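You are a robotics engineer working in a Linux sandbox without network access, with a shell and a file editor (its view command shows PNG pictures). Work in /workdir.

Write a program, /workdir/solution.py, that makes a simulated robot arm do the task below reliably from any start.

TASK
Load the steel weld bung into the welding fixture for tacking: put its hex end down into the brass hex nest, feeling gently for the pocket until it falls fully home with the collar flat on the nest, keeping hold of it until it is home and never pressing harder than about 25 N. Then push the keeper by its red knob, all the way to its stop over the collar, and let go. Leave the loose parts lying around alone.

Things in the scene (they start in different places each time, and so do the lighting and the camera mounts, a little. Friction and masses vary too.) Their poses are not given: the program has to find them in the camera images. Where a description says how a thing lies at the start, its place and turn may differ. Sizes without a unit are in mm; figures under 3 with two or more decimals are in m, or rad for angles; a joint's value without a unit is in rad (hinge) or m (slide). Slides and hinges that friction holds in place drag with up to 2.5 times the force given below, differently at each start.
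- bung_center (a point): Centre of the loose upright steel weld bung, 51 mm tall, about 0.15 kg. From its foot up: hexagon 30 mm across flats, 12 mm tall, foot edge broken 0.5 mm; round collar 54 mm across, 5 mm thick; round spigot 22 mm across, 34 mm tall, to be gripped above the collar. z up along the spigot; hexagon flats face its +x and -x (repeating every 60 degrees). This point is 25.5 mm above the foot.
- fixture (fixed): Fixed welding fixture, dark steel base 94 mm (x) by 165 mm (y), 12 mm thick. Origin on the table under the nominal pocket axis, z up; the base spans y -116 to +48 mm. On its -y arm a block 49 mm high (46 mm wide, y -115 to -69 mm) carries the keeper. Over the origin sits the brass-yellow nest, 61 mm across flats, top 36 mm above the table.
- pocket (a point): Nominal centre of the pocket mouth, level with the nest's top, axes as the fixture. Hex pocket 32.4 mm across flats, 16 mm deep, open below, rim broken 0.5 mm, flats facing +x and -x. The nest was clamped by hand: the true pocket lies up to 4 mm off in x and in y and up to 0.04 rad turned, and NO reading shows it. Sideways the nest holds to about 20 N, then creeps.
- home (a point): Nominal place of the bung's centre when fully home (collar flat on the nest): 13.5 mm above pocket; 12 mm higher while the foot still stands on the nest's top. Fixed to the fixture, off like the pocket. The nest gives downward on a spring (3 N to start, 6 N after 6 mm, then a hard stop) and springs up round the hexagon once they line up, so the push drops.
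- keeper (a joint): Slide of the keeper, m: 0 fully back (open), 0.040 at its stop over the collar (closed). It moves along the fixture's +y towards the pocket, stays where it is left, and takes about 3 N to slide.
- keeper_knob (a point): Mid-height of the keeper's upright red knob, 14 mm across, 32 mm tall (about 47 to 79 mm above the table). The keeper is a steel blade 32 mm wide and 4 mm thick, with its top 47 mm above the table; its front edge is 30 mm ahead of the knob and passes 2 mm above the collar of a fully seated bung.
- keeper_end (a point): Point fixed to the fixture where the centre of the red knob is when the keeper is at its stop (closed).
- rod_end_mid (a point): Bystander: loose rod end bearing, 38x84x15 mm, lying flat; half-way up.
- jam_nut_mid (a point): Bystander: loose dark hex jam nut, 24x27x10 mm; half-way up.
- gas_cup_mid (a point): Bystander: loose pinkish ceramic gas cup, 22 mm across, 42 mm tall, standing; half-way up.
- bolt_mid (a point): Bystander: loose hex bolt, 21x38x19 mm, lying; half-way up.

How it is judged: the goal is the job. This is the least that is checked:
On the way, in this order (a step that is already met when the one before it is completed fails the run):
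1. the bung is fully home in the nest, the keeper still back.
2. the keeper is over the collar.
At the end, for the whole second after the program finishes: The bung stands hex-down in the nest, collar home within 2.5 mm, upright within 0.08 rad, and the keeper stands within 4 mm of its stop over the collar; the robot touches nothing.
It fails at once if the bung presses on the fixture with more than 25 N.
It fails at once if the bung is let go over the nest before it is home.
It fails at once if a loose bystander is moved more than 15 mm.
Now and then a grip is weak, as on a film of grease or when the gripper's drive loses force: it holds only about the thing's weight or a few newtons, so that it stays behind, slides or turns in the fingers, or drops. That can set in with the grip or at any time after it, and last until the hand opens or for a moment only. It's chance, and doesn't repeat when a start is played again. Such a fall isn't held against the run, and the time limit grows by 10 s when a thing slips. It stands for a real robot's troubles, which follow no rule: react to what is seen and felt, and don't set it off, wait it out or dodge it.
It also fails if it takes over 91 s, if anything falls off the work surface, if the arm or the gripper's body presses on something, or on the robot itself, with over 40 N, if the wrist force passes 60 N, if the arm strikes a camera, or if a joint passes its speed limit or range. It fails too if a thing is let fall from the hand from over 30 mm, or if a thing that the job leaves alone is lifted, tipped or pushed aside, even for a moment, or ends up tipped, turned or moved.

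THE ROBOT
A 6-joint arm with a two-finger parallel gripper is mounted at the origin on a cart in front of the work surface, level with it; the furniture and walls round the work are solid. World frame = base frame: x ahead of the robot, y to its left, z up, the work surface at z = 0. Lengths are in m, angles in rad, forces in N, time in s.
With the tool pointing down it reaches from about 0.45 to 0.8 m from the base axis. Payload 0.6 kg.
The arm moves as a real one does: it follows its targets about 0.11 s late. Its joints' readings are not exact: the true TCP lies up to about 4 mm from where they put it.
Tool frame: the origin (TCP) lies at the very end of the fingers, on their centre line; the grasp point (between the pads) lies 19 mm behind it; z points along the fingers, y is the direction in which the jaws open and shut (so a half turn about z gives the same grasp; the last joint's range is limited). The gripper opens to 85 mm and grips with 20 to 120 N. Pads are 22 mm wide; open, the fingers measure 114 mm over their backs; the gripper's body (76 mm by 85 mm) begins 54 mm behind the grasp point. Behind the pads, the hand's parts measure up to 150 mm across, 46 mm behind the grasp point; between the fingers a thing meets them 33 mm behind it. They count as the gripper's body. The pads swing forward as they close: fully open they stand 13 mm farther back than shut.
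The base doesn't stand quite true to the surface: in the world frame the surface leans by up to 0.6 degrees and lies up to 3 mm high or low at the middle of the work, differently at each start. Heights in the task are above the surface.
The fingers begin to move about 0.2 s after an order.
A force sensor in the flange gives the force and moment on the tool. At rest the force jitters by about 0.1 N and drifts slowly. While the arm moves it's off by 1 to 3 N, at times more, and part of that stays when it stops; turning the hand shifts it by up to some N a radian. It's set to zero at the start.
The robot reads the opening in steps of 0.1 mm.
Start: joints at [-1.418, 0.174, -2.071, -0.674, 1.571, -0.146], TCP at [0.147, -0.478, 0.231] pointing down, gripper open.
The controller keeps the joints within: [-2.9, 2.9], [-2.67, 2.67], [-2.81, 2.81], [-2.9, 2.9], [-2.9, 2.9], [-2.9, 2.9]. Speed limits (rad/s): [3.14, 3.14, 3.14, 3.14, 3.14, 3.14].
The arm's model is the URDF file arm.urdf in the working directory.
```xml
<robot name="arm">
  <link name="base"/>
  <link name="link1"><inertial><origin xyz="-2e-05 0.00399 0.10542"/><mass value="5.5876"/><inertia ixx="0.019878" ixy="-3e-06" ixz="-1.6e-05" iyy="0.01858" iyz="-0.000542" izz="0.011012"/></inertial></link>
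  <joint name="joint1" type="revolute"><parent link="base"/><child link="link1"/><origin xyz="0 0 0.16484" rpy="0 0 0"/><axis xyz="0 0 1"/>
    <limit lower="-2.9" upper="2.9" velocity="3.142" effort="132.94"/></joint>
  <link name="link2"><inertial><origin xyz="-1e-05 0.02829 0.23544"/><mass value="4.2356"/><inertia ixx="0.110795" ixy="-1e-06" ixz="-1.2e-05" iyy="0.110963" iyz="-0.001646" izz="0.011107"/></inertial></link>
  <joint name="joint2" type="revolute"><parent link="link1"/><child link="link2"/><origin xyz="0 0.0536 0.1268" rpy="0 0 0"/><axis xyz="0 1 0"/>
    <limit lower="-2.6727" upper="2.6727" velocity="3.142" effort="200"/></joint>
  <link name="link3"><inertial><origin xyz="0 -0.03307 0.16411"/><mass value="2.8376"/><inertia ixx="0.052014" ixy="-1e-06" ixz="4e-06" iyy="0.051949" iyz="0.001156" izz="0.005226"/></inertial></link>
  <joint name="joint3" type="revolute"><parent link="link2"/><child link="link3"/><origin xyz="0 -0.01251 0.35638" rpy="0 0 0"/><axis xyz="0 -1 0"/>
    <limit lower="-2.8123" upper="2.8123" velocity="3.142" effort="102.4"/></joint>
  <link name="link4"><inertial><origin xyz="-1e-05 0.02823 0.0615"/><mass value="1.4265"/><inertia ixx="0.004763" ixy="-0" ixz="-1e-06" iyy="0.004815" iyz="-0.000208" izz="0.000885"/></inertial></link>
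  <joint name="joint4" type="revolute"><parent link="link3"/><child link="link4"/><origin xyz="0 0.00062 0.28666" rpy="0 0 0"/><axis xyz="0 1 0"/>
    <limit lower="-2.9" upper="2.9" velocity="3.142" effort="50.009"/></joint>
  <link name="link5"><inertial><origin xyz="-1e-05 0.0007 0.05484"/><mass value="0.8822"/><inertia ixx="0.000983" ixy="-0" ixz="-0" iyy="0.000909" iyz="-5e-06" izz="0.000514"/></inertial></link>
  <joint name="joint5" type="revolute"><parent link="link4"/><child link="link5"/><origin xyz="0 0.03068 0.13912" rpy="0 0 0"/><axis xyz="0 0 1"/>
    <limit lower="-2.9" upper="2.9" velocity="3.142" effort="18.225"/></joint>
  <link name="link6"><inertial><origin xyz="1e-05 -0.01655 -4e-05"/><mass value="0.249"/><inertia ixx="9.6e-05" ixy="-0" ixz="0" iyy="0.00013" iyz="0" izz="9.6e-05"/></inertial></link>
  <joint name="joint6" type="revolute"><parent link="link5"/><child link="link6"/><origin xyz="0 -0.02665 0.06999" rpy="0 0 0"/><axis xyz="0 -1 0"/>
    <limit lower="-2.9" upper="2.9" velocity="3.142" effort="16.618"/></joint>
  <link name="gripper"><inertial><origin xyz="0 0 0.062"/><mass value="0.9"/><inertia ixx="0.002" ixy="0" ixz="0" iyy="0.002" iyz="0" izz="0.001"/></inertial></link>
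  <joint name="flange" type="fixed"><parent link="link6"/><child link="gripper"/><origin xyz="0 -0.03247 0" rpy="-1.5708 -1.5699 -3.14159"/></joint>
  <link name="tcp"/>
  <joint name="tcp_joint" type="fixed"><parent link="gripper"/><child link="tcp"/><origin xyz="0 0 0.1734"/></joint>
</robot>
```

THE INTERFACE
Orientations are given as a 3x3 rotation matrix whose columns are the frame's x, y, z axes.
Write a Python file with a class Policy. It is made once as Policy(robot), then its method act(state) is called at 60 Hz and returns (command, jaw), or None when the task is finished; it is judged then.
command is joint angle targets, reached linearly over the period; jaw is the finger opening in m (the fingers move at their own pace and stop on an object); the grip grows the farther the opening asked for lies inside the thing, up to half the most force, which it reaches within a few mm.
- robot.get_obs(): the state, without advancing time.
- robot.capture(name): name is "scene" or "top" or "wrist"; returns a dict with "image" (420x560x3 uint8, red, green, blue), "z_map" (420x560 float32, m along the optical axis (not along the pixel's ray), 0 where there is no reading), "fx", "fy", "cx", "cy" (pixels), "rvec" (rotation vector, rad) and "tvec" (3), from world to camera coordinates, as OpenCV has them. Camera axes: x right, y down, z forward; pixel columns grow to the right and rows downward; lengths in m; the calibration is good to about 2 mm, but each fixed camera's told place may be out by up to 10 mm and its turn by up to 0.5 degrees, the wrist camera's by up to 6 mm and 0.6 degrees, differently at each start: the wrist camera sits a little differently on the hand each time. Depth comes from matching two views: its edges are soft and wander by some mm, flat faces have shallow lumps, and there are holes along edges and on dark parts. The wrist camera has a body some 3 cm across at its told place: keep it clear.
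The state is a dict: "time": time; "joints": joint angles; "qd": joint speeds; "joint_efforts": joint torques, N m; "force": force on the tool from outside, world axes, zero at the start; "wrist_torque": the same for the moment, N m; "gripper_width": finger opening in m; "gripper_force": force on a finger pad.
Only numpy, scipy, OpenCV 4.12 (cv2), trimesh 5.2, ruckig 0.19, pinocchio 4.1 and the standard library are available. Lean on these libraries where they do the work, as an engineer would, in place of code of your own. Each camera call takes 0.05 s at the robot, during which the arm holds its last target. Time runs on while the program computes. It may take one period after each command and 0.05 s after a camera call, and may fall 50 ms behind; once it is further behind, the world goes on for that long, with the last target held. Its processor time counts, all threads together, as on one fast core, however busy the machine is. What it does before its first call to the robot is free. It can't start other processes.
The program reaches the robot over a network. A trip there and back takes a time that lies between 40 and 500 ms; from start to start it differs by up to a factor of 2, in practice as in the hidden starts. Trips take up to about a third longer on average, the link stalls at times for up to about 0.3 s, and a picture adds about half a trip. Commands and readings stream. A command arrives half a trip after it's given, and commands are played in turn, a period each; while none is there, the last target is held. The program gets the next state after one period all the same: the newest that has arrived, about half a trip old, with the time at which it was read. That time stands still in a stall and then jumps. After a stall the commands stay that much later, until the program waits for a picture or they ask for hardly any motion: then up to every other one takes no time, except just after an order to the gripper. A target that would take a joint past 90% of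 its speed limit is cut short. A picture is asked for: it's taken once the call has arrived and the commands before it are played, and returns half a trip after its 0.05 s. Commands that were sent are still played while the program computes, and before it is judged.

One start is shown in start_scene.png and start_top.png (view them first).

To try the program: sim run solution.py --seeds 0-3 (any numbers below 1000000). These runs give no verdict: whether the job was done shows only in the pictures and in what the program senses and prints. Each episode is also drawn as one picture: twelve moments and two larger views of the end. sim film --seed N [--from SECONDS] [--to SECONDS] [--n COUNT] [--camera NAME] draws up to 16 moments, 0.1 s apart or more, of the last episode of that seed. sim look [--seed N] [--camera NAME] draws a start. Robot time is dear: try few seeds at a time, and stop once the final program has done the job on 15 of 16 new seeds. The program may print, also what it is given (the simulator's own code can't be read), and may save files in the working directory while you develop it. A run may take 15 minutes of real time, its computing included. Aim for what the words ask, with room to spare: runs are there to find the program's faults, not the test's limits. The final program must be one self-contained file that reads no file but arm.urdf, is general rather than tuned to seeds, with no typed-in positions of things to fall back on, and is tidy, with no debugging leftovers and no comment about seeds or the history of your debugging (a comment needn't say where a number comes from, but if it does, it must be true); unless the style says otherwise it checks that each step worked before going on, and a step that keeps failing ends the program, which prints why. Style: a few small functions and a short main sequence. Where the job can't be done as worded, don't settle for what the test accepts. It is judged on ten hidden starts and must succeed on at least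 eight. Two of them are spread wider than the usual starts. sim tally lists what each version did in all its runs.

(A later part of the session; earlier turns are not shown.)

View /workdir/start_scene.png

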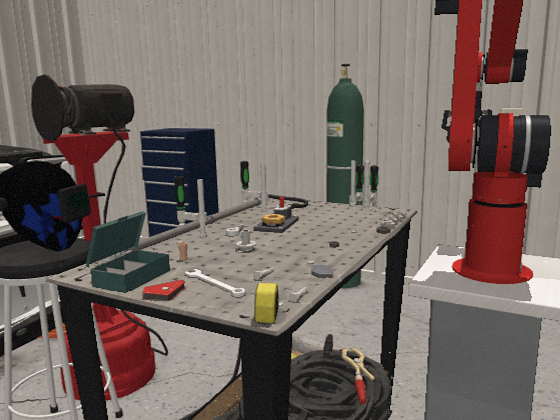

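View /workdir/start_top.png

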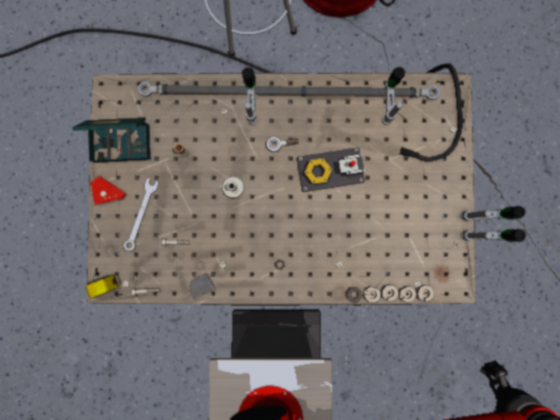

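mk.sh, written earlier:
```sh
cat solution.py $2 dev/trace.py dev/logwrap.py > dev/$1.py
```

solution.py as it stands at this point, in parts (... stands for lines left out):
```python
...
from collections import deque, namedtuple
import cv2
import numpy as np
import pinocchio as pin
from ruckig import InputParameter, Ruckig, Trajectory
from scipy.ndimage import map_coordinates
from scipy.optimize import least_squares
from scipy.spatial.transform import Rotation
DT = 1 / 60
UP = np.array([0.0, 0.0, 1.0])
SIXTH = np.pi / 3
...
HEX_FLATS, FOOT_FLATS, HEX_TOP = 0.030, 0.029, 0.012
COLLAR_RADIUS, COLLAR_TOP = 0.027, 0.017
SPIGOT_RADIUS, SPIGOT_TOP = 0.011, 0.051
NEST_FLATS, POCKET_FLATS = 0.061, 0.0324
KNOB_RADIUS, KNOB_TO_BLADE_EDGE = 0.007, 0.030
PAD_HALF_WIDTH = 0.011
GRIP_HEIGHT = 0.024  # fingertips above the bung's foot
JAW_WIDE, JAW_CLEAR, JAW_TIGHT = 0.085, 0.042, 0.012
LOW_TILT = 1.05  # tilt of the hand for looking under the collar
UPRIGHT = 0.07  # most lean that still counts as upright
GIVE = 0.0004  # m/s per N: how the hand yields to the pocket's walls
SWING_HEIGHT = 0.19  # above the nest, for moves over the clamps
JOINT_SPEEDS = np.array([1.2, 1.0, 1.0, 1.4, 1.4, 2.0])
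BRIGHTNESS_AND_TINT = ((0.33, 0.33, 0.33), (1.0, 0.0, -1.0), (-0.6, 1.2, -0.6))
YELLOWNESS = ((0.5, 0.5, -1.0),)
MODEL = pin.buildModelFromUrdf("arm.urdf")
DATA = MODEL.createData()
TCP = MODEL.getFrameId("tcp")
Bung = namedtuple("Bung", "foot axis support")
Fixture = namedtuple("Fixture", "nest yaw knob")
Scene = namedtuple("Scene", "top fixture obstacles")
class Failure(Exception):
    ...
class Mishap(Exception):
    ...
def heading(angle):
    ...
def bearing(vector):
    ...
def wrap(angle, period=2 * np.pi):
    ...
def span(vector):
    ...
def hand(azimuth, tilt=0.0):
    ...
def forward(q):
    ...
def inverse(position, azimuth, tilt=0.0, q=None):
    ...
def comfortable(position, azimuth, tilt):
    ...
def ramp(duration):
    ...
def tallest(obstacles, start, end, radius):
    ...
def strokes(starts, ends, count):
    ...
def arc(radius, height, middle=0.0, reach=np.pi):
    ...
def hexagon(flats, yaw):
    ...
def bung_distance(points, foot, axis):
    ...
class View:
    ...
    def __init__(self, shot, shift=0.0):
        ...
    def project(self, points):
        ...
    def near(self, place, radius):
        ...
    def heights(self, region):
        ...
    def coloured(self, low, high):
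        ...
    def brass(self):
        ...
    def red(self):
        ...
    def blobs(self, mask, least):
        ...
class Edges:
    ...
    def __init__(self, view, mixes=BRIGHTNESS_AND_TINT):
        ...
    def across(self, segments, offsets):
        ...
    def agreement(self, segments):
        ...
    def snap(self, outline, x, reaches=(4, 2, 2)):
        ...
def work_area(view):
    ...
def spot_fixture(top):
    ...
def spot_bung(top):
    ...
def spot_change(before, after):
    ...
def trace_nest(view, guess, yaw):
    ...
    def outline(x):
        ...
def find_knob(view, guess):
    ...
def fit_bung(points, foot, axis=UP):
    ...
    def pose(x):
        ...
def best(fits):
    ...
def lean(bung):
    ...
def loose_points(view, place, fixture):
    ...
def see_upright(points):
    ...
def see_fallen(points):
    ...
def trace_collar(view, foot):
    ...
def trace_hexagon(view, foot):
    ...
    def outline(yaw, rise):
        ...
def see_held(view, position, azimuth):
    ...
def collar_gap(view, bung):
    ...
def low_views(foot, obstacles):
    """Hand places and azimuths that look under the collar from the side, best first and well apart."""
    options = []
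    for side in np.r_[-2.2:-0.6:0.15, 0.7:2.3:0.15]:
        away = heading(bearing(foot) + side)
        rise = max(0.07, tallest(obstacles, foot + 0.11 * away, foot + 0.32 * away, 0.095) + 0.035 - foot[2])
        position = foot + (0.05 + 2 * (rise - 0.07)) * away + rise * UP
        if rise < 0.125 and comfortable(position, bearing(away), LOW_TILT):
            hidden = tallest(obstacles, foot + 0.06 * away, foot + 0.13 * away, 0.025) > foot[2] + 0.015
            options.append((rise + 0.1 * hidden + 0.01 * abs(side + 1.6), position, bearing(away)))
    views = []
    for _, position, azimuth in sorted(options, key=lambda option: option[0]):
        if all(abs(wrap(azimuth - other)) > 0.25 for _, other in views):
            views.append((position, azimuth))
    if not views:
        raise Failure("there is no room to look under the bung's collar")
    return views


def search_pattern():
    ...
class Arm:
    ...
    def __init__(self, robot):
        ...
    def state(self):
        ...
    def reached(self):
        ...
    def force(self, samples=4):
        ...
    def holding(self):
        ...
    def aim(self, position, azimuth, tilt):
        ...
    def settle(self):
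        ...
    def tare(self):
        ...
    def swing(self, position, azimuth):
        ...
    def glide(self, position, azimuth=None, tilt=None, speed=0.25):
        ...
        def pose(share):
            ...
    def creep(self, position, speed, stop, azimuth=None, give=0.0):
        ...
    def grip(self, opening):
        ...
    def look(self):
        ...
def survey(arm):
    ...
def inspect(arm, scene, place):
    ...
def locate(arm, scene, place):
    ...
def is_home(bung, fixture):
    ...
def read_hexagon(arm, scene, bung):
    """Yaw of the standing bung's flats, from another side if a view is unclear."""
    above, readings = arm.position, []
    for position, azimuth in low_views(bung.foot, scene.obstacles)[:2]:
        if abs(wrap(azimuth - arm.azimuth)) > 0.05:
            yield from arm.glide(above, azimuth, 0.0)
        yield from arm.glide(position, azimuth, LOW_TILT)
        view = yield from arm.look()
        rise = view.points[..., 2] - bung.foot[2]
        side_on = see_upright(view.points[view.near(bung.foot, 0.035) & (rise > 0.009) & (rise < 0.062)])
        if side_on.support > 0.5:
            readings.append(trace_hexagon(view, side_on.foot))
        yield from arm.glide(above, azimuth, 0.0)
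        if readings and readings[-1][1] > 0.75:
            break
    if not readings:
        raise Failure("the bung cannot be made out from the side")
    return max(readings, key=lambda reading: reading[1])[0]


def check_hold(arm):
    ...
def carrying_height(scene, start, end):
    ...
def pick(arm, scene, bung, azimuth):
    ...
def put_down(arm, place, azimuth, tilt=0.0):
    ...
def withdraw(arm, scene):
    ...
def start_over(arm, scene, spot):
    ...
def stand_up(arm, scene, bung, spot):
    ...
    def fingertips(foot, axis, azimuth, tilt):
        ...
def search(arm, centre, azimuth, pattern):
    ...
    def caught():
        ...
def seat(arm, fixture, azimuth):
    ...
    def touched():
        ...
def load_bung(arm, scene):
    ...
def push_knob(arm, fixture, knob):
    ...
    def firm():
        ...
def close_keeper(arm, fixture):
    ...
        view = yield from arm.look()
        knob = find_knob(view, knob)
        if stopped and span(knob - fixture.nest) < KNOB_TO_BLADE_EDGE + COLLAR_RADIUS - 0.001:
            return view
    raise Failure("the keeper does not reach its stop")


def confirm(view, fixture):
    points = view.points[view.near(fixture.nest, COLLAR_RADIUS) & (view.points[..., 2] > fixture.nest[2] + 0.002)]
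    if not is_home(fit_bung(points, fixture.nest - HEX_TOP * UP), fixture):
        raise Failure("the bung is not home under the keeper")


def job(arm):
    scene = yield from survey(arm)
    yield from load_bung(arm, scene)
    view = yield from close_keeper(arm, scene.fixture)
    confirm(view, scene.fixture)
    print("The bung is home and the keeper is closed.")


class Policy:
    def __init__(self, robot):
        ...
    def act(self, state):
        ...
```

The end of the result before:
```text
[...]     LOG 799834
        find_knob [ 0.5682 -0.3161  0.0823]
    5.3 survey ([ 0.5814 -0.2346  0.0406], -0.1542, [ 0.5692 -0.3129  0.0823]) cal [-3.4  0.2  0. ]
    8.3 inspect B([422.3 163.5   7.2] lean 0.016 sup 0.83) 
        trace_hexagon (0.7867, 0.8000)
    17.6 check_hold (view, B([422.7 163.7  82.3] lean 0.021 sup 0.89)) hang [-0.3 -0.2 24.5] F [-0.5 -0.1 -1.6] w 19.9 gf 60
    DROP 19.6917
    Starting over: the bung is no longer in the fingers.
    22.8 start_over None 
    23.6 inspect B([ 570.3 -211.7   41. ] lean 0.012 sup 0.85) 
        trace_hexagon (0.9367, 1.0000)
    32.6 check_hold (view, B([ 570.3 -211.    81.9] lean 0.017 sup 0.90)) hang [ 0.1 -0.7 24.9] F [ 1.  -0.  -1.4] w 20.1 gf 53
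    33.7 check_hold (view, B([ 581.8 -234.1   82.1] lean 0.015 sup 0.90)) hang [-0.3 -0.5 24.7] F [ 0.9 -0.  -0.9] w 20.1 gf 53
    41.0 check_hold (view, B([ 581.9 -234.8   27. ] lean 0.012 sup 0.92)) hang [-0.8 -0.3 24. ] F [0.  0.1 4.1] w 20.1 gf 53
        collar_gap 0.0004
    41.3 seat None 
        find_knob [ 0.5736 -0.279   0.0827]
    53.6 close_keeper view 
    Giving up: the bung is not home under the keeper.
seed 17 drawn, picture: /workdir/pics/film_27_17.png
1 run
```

```bash
cd /workdir; python dev/show.py 684027 40 66; cp pics/plot.png pics/plotA.png; python dev/show.py 893207 24 37; cp pics/plot.png pics/plotB.png; python dev/show.py 799834
cat > dev/conf.py <<'E'
import sys; sys.path.insert(0,'.')
from solution import *
import pickle,glob
for f in sorted(glob.glob('dev/log_??????.pkl')):
    caps,log=pickle.load(open(f,'rb'))
    c=caps[2]; v=View(c,c['rot']@caps[3]['shift']); top=View(caps[0]); n,k=spot_fixture(top); nest,yaw=trace_nest(v,n,bearing(k-n)+np.pi/2)
    c=caps[-1]; v=View(c,c['rot']@c['shift'])
    P=v.points[v.near(nest, COLLAR_RADIUS) & (v.points[..., 2] > nest[2] + 0.002)]
    b=fit_bung(P,nest-HEX_TOP*UP); 
    P2=P[(P-nest)@heading(yaw+np.pi/2)>-.012]; b2=fit_bung(P2,nest-HEX_TOP*UP)
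    print(f,*[(((x.foot-nest)*1e3).round(1),round(lean(x),3),round(x.support,2)) for x in (b,b2)])
E
python dev/conf.py
```

View /workdir/pics/plotA.png

View /workdir/pics/plotB.png

View /workdir/pics/caps.png

```text
dev/log_0.0000.pkl (array([  0.,   0., -12.]), np.float64(0.0), 0.0) (array([  0.,   0., -12.]), np.float64(0.0), 0.0)
dev/log_128092.pkl (array([  0.1,  -0.7, -11.9]), np.float64(0.028), np.float64(0.36)) (array([  0.1,  -0.5, -12. ]), np.float64(0.021), np.float64(0.42))
dev/log_321220.pkl (array([ -0.7,  -1. , -11.9]), np.float64(0.013), np.float64(0.39)) (array([ -0.8,  -0.8, -11.9]), np.float64(0.013), np.float64(0.45))
dev/log_540644.pkl (array([ -0. ,  -1.4, -12. ]), np.float64(0.027), np.float64(0.38)) (array([ -0.3,  -0.6, -12. ]), np.float64(0.014), np.float64(0.4))
dev/log_581176.pkl (array([  0.6,   0. , -11.9]), np.float64(0.013), np.float64(0.38)) (array([  1.6,  -0.2, -11.9]), np.float64(0.004), np.float64(0.41))
dev/log_610931.pkl (array([ -0.1,  -0.6, -12. ]), np.float64(0.026), np.float64(0.44)) (array([  0.1,   0. , -12.1]), np.float64(0.012), np.float64(0.43))
dev/log_613245.pkl (array([ -1.5,  -0.2, -11.8]), np.float64(0.016), np.float64(0.43)) (array([ -0.9,  -0.5, -11.9]), np.float64(0.014), np.float64(0.46))
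dev/log_684027.pkl (array([  0.5,  -0.4, -11.9]), np.float64(0.028), np.float64(0.46)) (array([  0.1,   0.2, -11.9]), np.float64(0.011), np.float64(0.45))
dev/log_798518.pkl (array([ -0.8,  -0.7, -11.9]), np.float64(0.02), np.float64(0.53)) (array([ -0.4,   0.4, -12. ]), np.float64(0.018), np.float64(0.52))
dev/log_799834.pkl (array([ 0.4, -5.2, -8.9]), np.float64(0.167), np.float64(0.27)) (array([ -1.1,   0.1, -11.8]), np.float64(0.008), np.float64(0.35))
dev/log_870440.pkl (array([-1.9, -4.9, -9.4]), np.float64(0.178), np.float64(0.39)) (array([  0.5,  -0.5, -12. ]), np.float64(0.006), np.float64(0.51))
dev/log_871292.pkl (array([ -1.1,  -0.3, -11.9]), np.float64(0.008), np.float64(0.36)) (array([ -0.9,   0.3, -12. ]), np.float64(0.019), np.float64(0.53))
dev/log_893207.pkl (array([ -0.3,   0.4, -12. ]), np.float64(0.005), np.float64(0.43)) (array([ -0.3,   0.4, -11.9]), np.float64(0.004), np.float64(0.69))
dev/log_896615.pkl (array([  0.5,  -1.6, -12.1]), np.float64(0.021), np.float64(0.26)) (array([  0.5,  -0.4, -11.8]), np.float64(0.004), np.float64(0.31))
```

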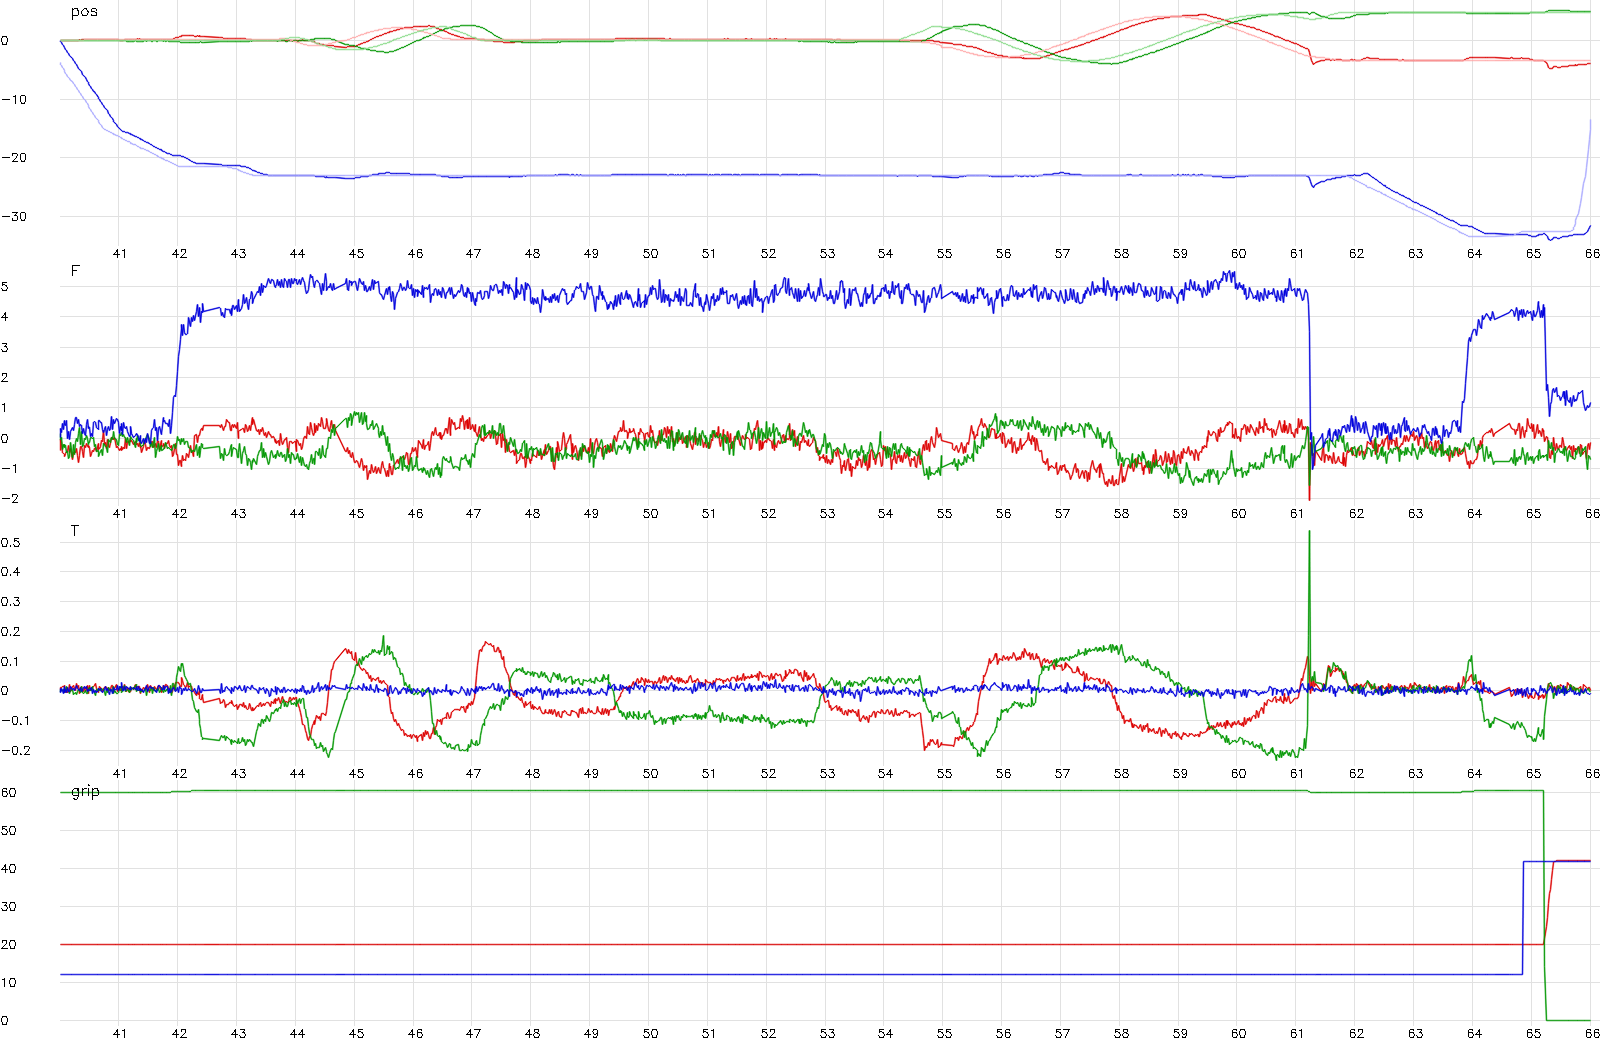

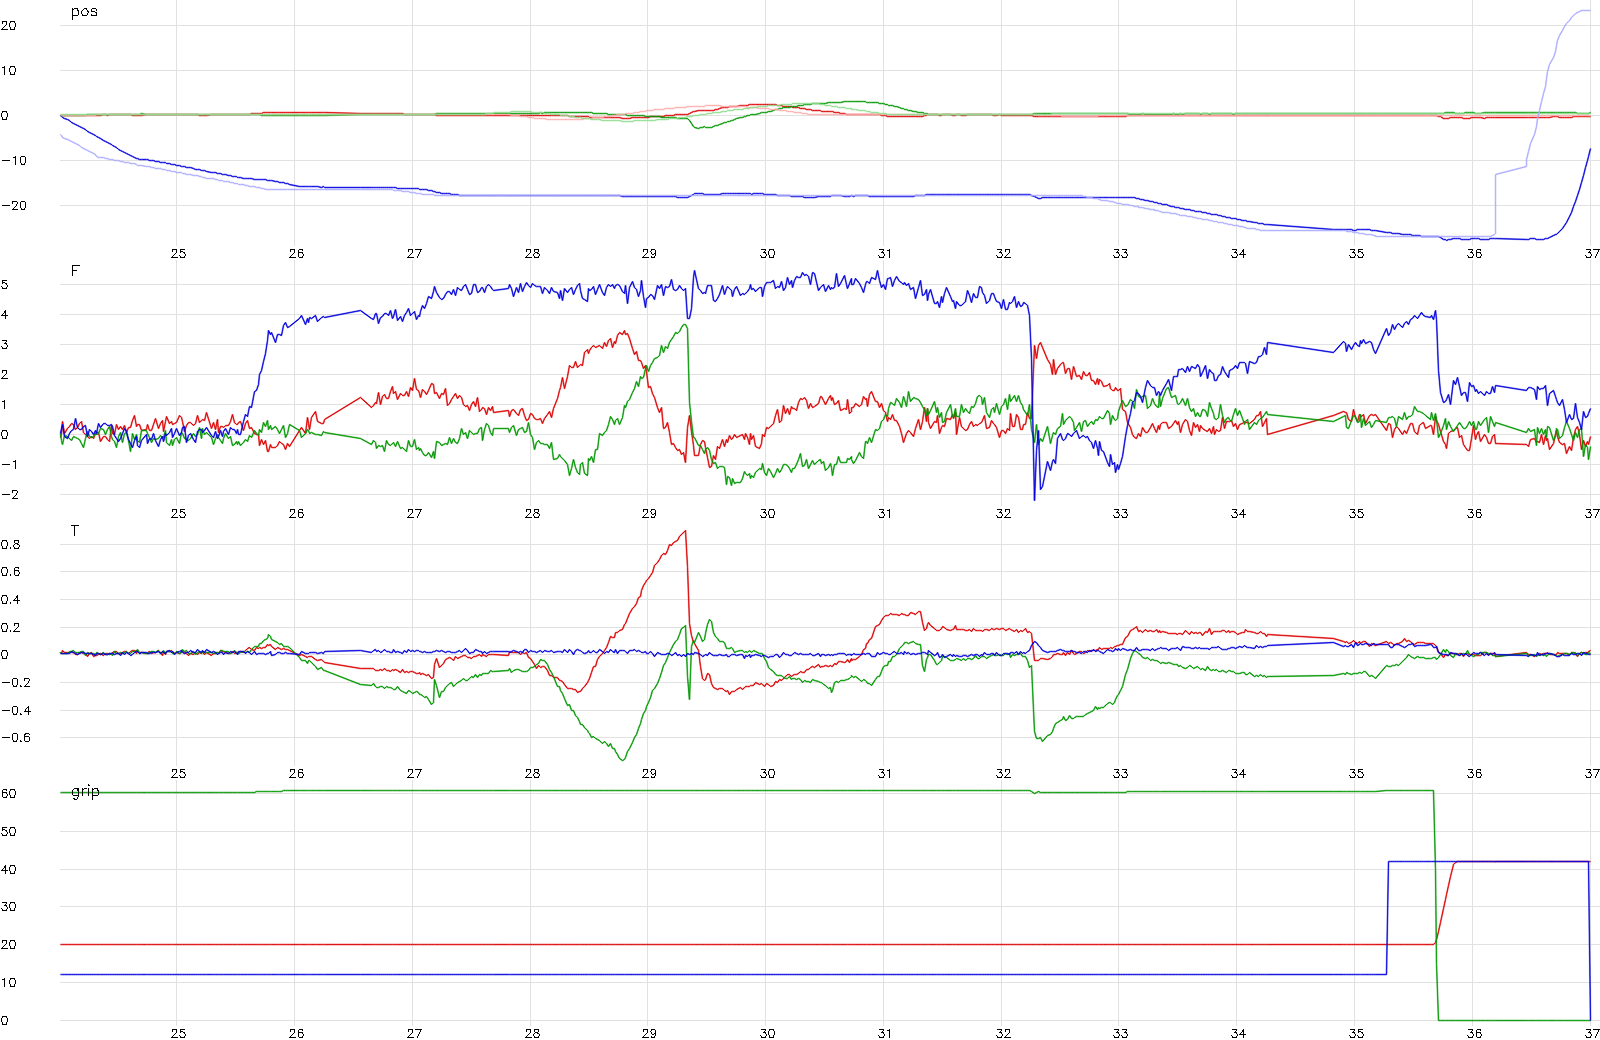

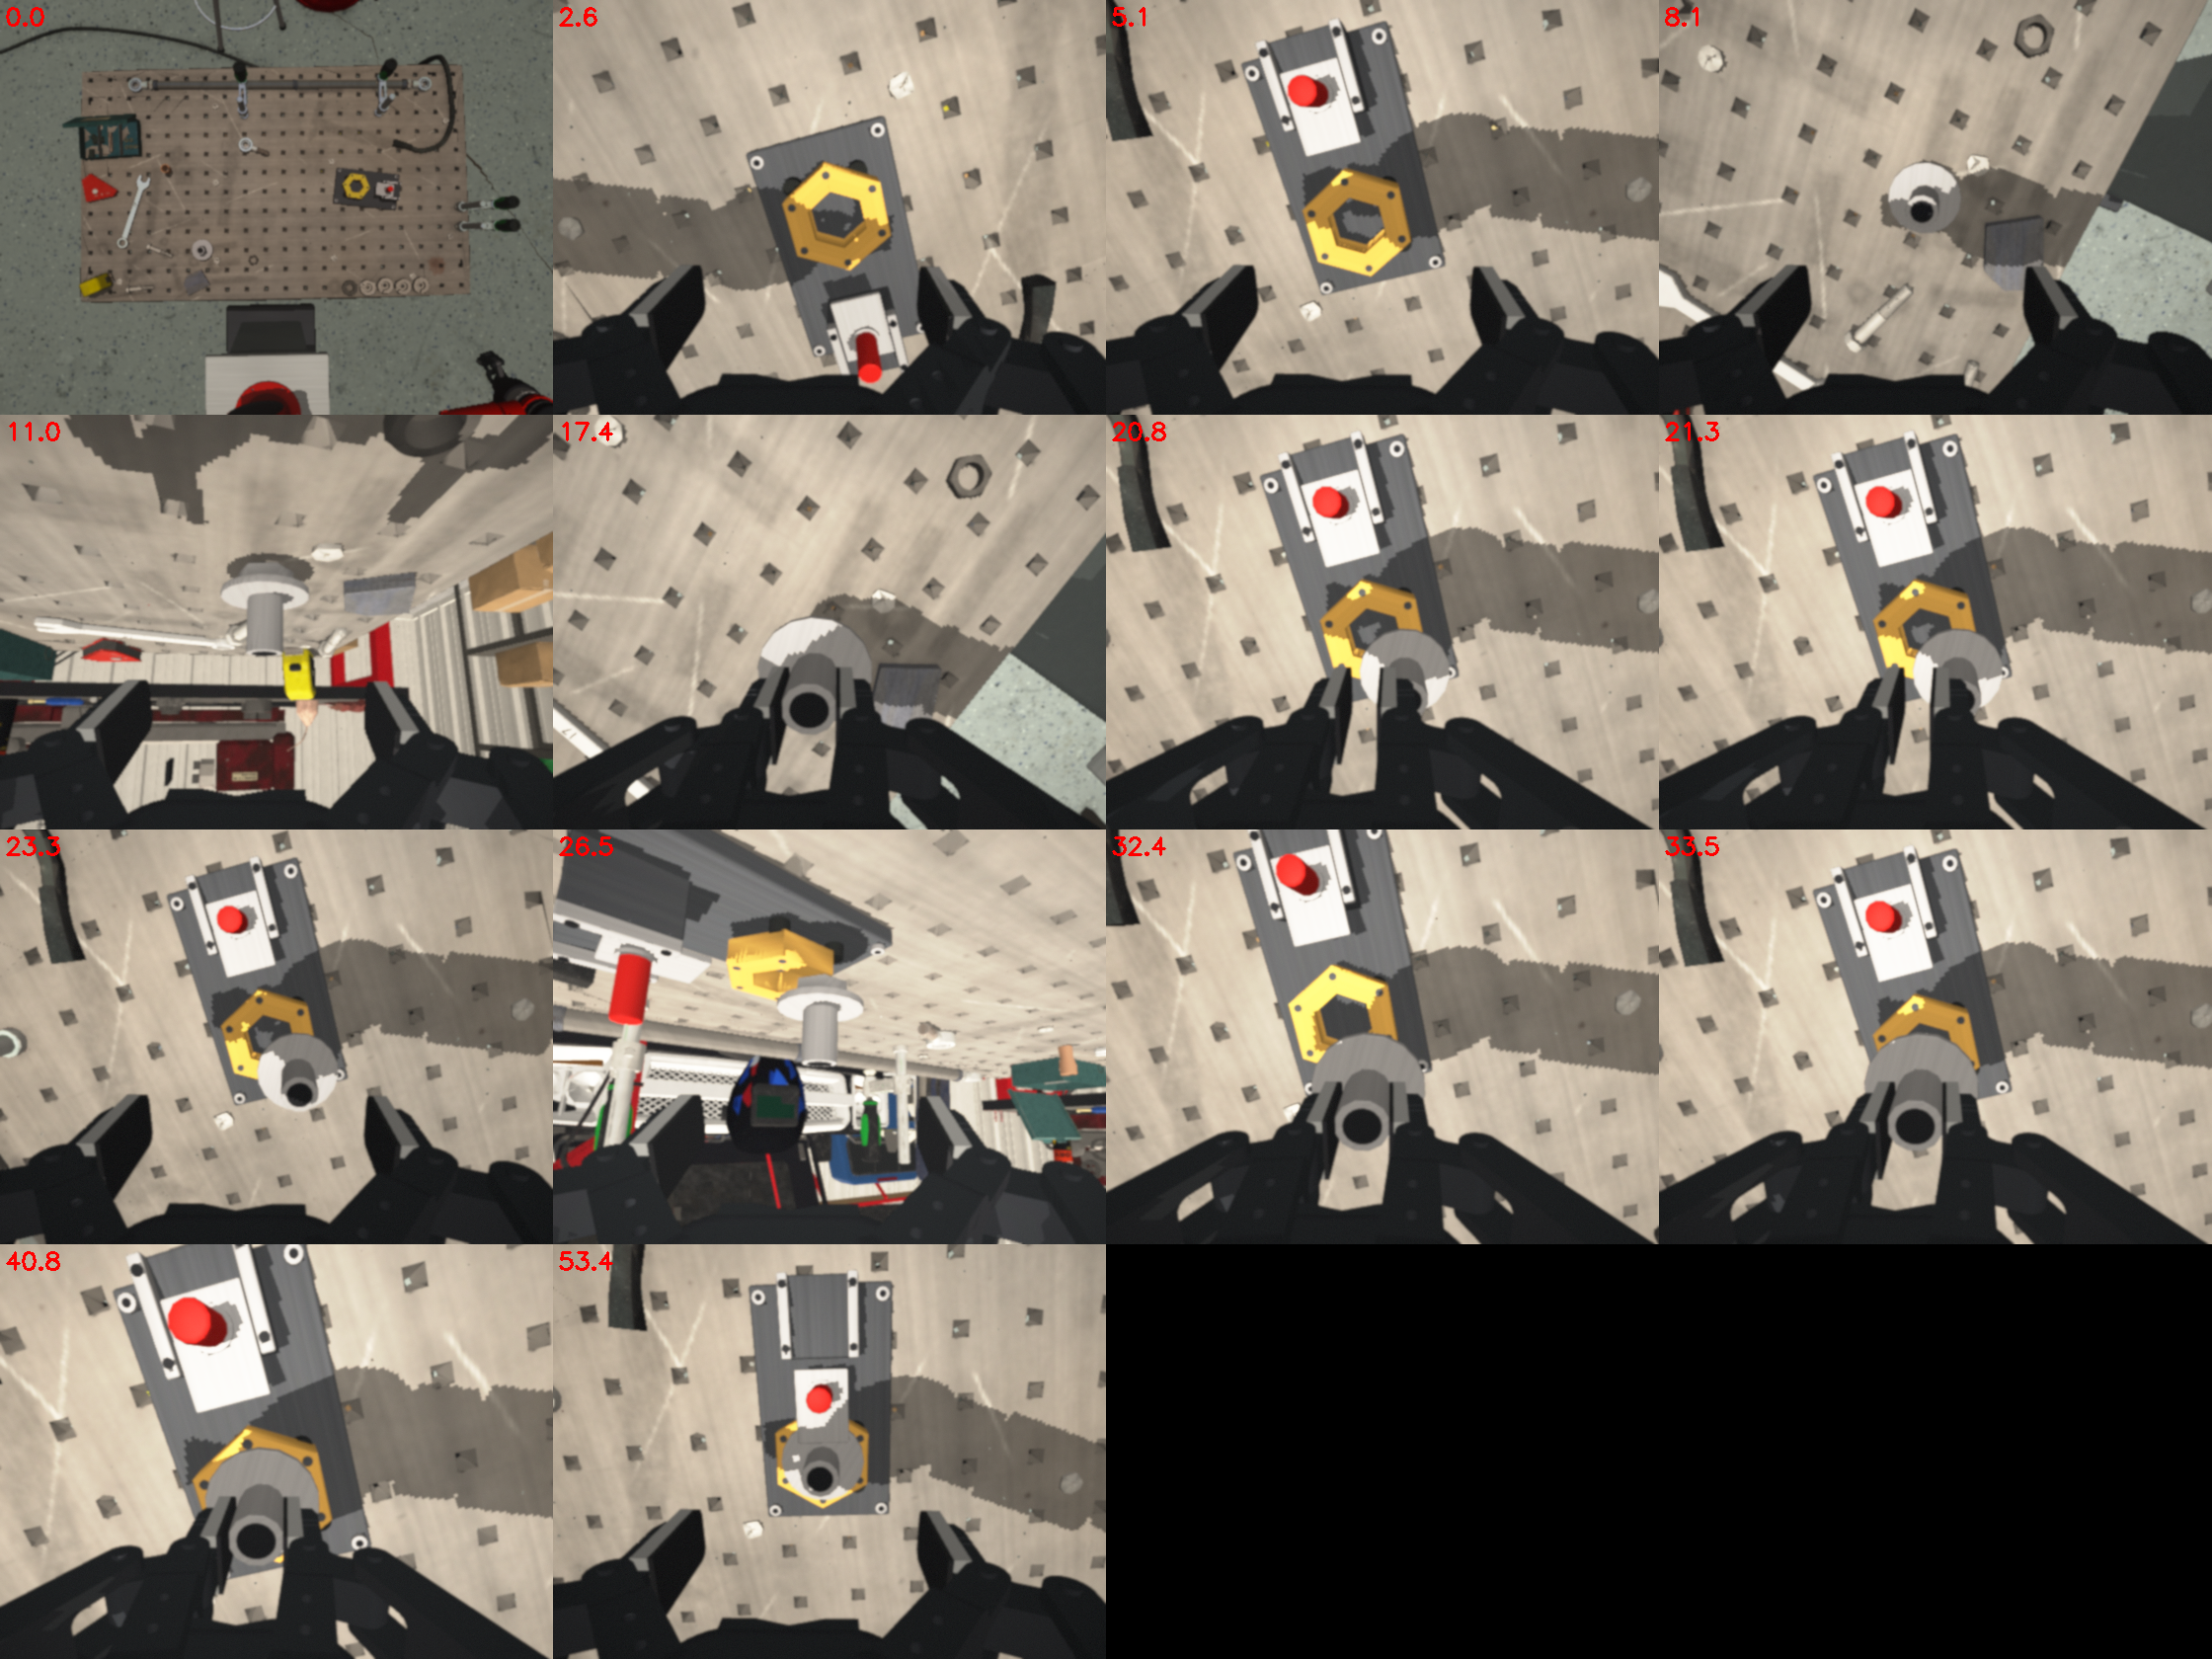

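```bash
cd /workdir; python - <<'E'
s=open('solution.py').read()
def rep(a,b):
    global s
    assert s.count(a)==1,(a,s.count(a)); s=s.replace(a,b)
a=s.index('def confirm'); b=s.index('def job')
s=s[:a]+'''def confirm(view, fixture):
    """See that the bung, where the keeper does not cover it, still stands home."""
    offsets = view.points - fixture.nest
    uncovered = offsets @ heading(fixture.yaw + np.pi / 2) > -SPIGOT_RADIUS
    chosen = view.near(fixture.nest, COLLAR_RADIUS) & uncovered & (offsets[..., 2] > 0.002) & (offsets[..., 2] < 0.06)
    bung = see_upright(view.points[chosen])
    if bung.support < 0.5 or not is_home(bung, fixture):
        raise Failure("the bung is not home under the keeper")


'''+s[b:]
rep("foot + 0.11 * away, foot + 0.32 * away","foot + 0.07 * away, foot + 0.32 * away")
rep('''    if not views:
        raise Failure("there is no room to look under the bung's collar")
''','')
rep('''        raise Failure("the bung cannot be made out from the side")
''','''        print("The hexagon cannot be seen from the side; its turn will be felt for on the nest.")
        return scene.fixture.yaw
''')
open('solution.py','w').write(s)
tip='''
_seat0=seat; _G={}
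def seat(arm,f,az):
    if not _G:
        _G[1]=1
        p=arm.position+[0,-.02,0]
        yield from arm.glide(p,%s,%s)
        yield from arm.glide(np.r_[p[:2],f.nest[2]+%s],speed=.05)
        yield from arm.grip(.06)
        yield from arm.glide(p,speed=.1)
        yield from arm.glide(p,az,0.)
        raise Mishap('DEV tipped it')
    return (yield from _seat0(arm,f,az))
'''
open('dev/f_tip.py','w').write(tip%('-1.3','-.8','.012'))
open('dev/f_lie.py','w').write(tip%('1.9','-1.15','.035'))
E
cat > dev/conf.py <<'E'
import sys; sys.path.insert(0,'.')
import solution as S
from solution import *
import pickle,glob
_h=S.is_home
def h(x,f): print(((x.foot-f.nest)*1e3).round(1),round(lean(x),3),round(x.support,2)); return _h(x,f)
S.is_home=h
for f in sorted(glob.glob('dev/log_??????.pkl')):
    caps,log=pickle.load(open(f,'rb'))
    c=caps[2]; v=View(c,c['rot']@caps[3]['shift']); top=View(caps[0]); n,k=spot_fixture(top); nest,yaw=trace_nest(v,n,bearing(k-n)+np.pi/2)
    c=caps[-1]; v=View(c,c['rot']@c['shift']); confirm(v,Fixture(nest,yaw,k))
E
python dev/conf.py
for n in tip lie nest; do sh dev/mk.sh t_$n dev/f_$n.py; done
sim run dev/t_tip.py --seeds 18; sim run dev/t_lie.py --seeds 19;  sim run dev/t_nest.py --seeds 20
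```

```text
seed 18: ran (79.7 s, 0.51 s of it while the program computed)
  peaks (forces smoothed over 0.04 s; joint_speed as a share of its limit): {'wrist_N': 18.61, 'joint_speed': 0.64}
  printed:
    LOG 943168
        find_knob [ 0.5869 -0.2731  0.0857]
    5.7 survey ([ 0.6186 -0.2045  0.0434], -0.4303, [ 0.587  -0.277   0.0857]) cal [ 3.6 -1.2 -0. ]
    7.9 inspect B([673.9 108.1   8.4] lean 0.008 sup 0.82) 
        trace_hexagon (0.1648, 1.0000)
    17.5 check_hold (view, B([674.2 108.5  81.5] lean 0.012 sup 0.91)) hang [-0.3 -0.4 24.6] F [ 0.3  0.1 -1.9] w 19.9 gf 60
    Starting over: DEV tipped it.
    25.1 start_over None 
    26.2 inspect B([675.3  70.   18.3] lean 0.780 sup 0.82) 
    42.5 stand_up None 
    44.8 inspect B([677.1 112.5   8.4] lean 0.007 sup 0.84) 
        trace_hexagon (0.0424, 0.9500)
    54.3 check_hold (view, B([676.7 112.9  81.4] lean 0.009 sup 0.90)) hang [ 0.4 -0.3 24.6] F [-2.5  1.5 -0.2] w 19.9 gf 60
    57.0 check_hold (view, B([ 619.  -203.9   82. ] lean 0.006 sup 0.92)) hang [-0.4 -0.5 24.1] F [-1.7  2.4 -0.1] w 19.9 gf 60
    64.2 check_hold (view, B([ 618.7 -205.1   29.5] lean 0.006 sup 0.92)) hang [-0.5  0.1 23.7] F [ 0.3 -0.4  4.3] w 19.9 gf 61
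        collar_gap 0.0007
    64.8 seat None 
        find_knob [ 0.6002 -0.2465  0.0859]
    78.2 close_keeper view 
    The bung is home and the keeper is closed.
seed 18 drawn, picture: /workdir/pics/film_28_18.png
1 run
seed 19: ran (72.18 s, 0.17 s of it while the program computed)
  peaks (forces smoothed over 0.04 s; joint_speed as a share of its limit): {'wrist_N': 21.06, 'joint_speed': 0.64}
  printed:
    LOG 065363
        find_knob [ 0.4931 -0.0776  0.0799]
    6.2 survey ([0.5259 0.0013 0.0374], -0.4084, [ 0.4905 -0.0786  0.0799]) cal [1.  2.6 0. ]
    8.2 inspect B([575.  173.1   2.7] lean 0.005 sup 0.82) 
        trace_hexagon (0.3046, 0.8250)
    18.6 check_hold (view, B([574.3 174.1  80.1] lean 0.011 sup 0.90)) hang [ 0.7 -0.9 24.6] F [-0.2  0.2 -2.1] w 20.1 gf 60
    Starting over: DEV tipped it.
    37.5 start_over None 
    38.7 inspect B([560.7 191.7   2.8] lean 0.023 sup 0.89) 
        trace_hexagon (0.9124, 1.0000)
    48.8 check_hold (view, B([560.1 193.9  79.9] lean 0.012 sup 0.90)) hang [ 0.6 -2.1 24.8] F [ 0.2  0.2 -2. ] w 20.1 gf 60
    51.0 check_hold (view, B([526.2   3.4  80.4] lean 0.006 sup 0.89)) hang [-0.3 -2.1 24.3] F [ 0.3  0.2 -1.8] w 20.1 gf 60
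    58.7 check_hold (view, B([526.2   0.9  23.5] lean 0.005 sup 0.91)) hang [-0.6 -1.7 24.3] F [0.2 0.1 4.3] w 20.1 gf 60
        collar_gap 0.0003
    59.0 seat None 
        find_knob [ 0.5051 -0.046   0.08  ]
    70.7 close_keeper view 
    The bung is home and the keeper is closed.
seed 19 drawn, picture: /workdir/pics/film_29_19.png
1 run
seed 20: ran (42.57 s, 0.13 s of it while the program computed)
  peaks (forces smoothed over 0.04 s; joint_speed as a share of its limit): {'wrist_N': 22.07, 'joint_speed': 0.64}
  printed:
    LOG 396023
        find_knob [ 0.593  -0.304   0.0849]
    5.3 survey ([ 0.5926 -0.2195  0.0423], 0.0411, [ 0.5931 -0.3046  0.0849]) cal [ 0.5 -0.3 -0. ]
    7.7 inspect B([538.9 133.5   3.9] lean 0.007 sup 0.84) 
        trace_hexagon (0.3732, 0.4500)
        trace_hexagon (0.2568, 1.0000)
    21.8 check_hold (view, B([538.4 133.1  80.3] lean 0.002 sup 0.90)) hang [ 0.6  0.4 25.2] F [ 1.3  0.2 -2.2] w 19.9 gf 60
    24.9 check_hold (view, B([ 592.3 -219.    80.8] lean 0.006 sup 0.90)) hang [ 0.3 -0.5 24.8] F [ 2.1  0.3 -1.9] w 19.9 gf 60
    DROP 26.1167
    Starting over: the bung is no longer in the fingers.
    29.2 start_over None 
    30.0 inspect B([ 592.  -218.9   30.3] lean 0.007 sup 0.87) 
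        find_knob [ 0.5922 -0.2676  0.0847]
    41.1 close_keeper view 
    The bung is home and the keeper is closed.
seed 20 drawn, picture: /workdir/pics/film_30_20.png
1 run
Traceback (most recent call last):
  File "/workdir/dev/conf.py", line 11, in <module>
    c=caps[-1]; v=View(c,c['rot']@c['shift']); confirm(v,Fixture(nest,yaw,k))
                                               ~~~~~~~^^^^^^^^^^^^^^^^^^^^^^^
  File "/workdir/solution.py", line 818, in confirm
    raise Failure("the bung is not home under the keeper")
solution.Failure: the bung is not home under the keeper
```

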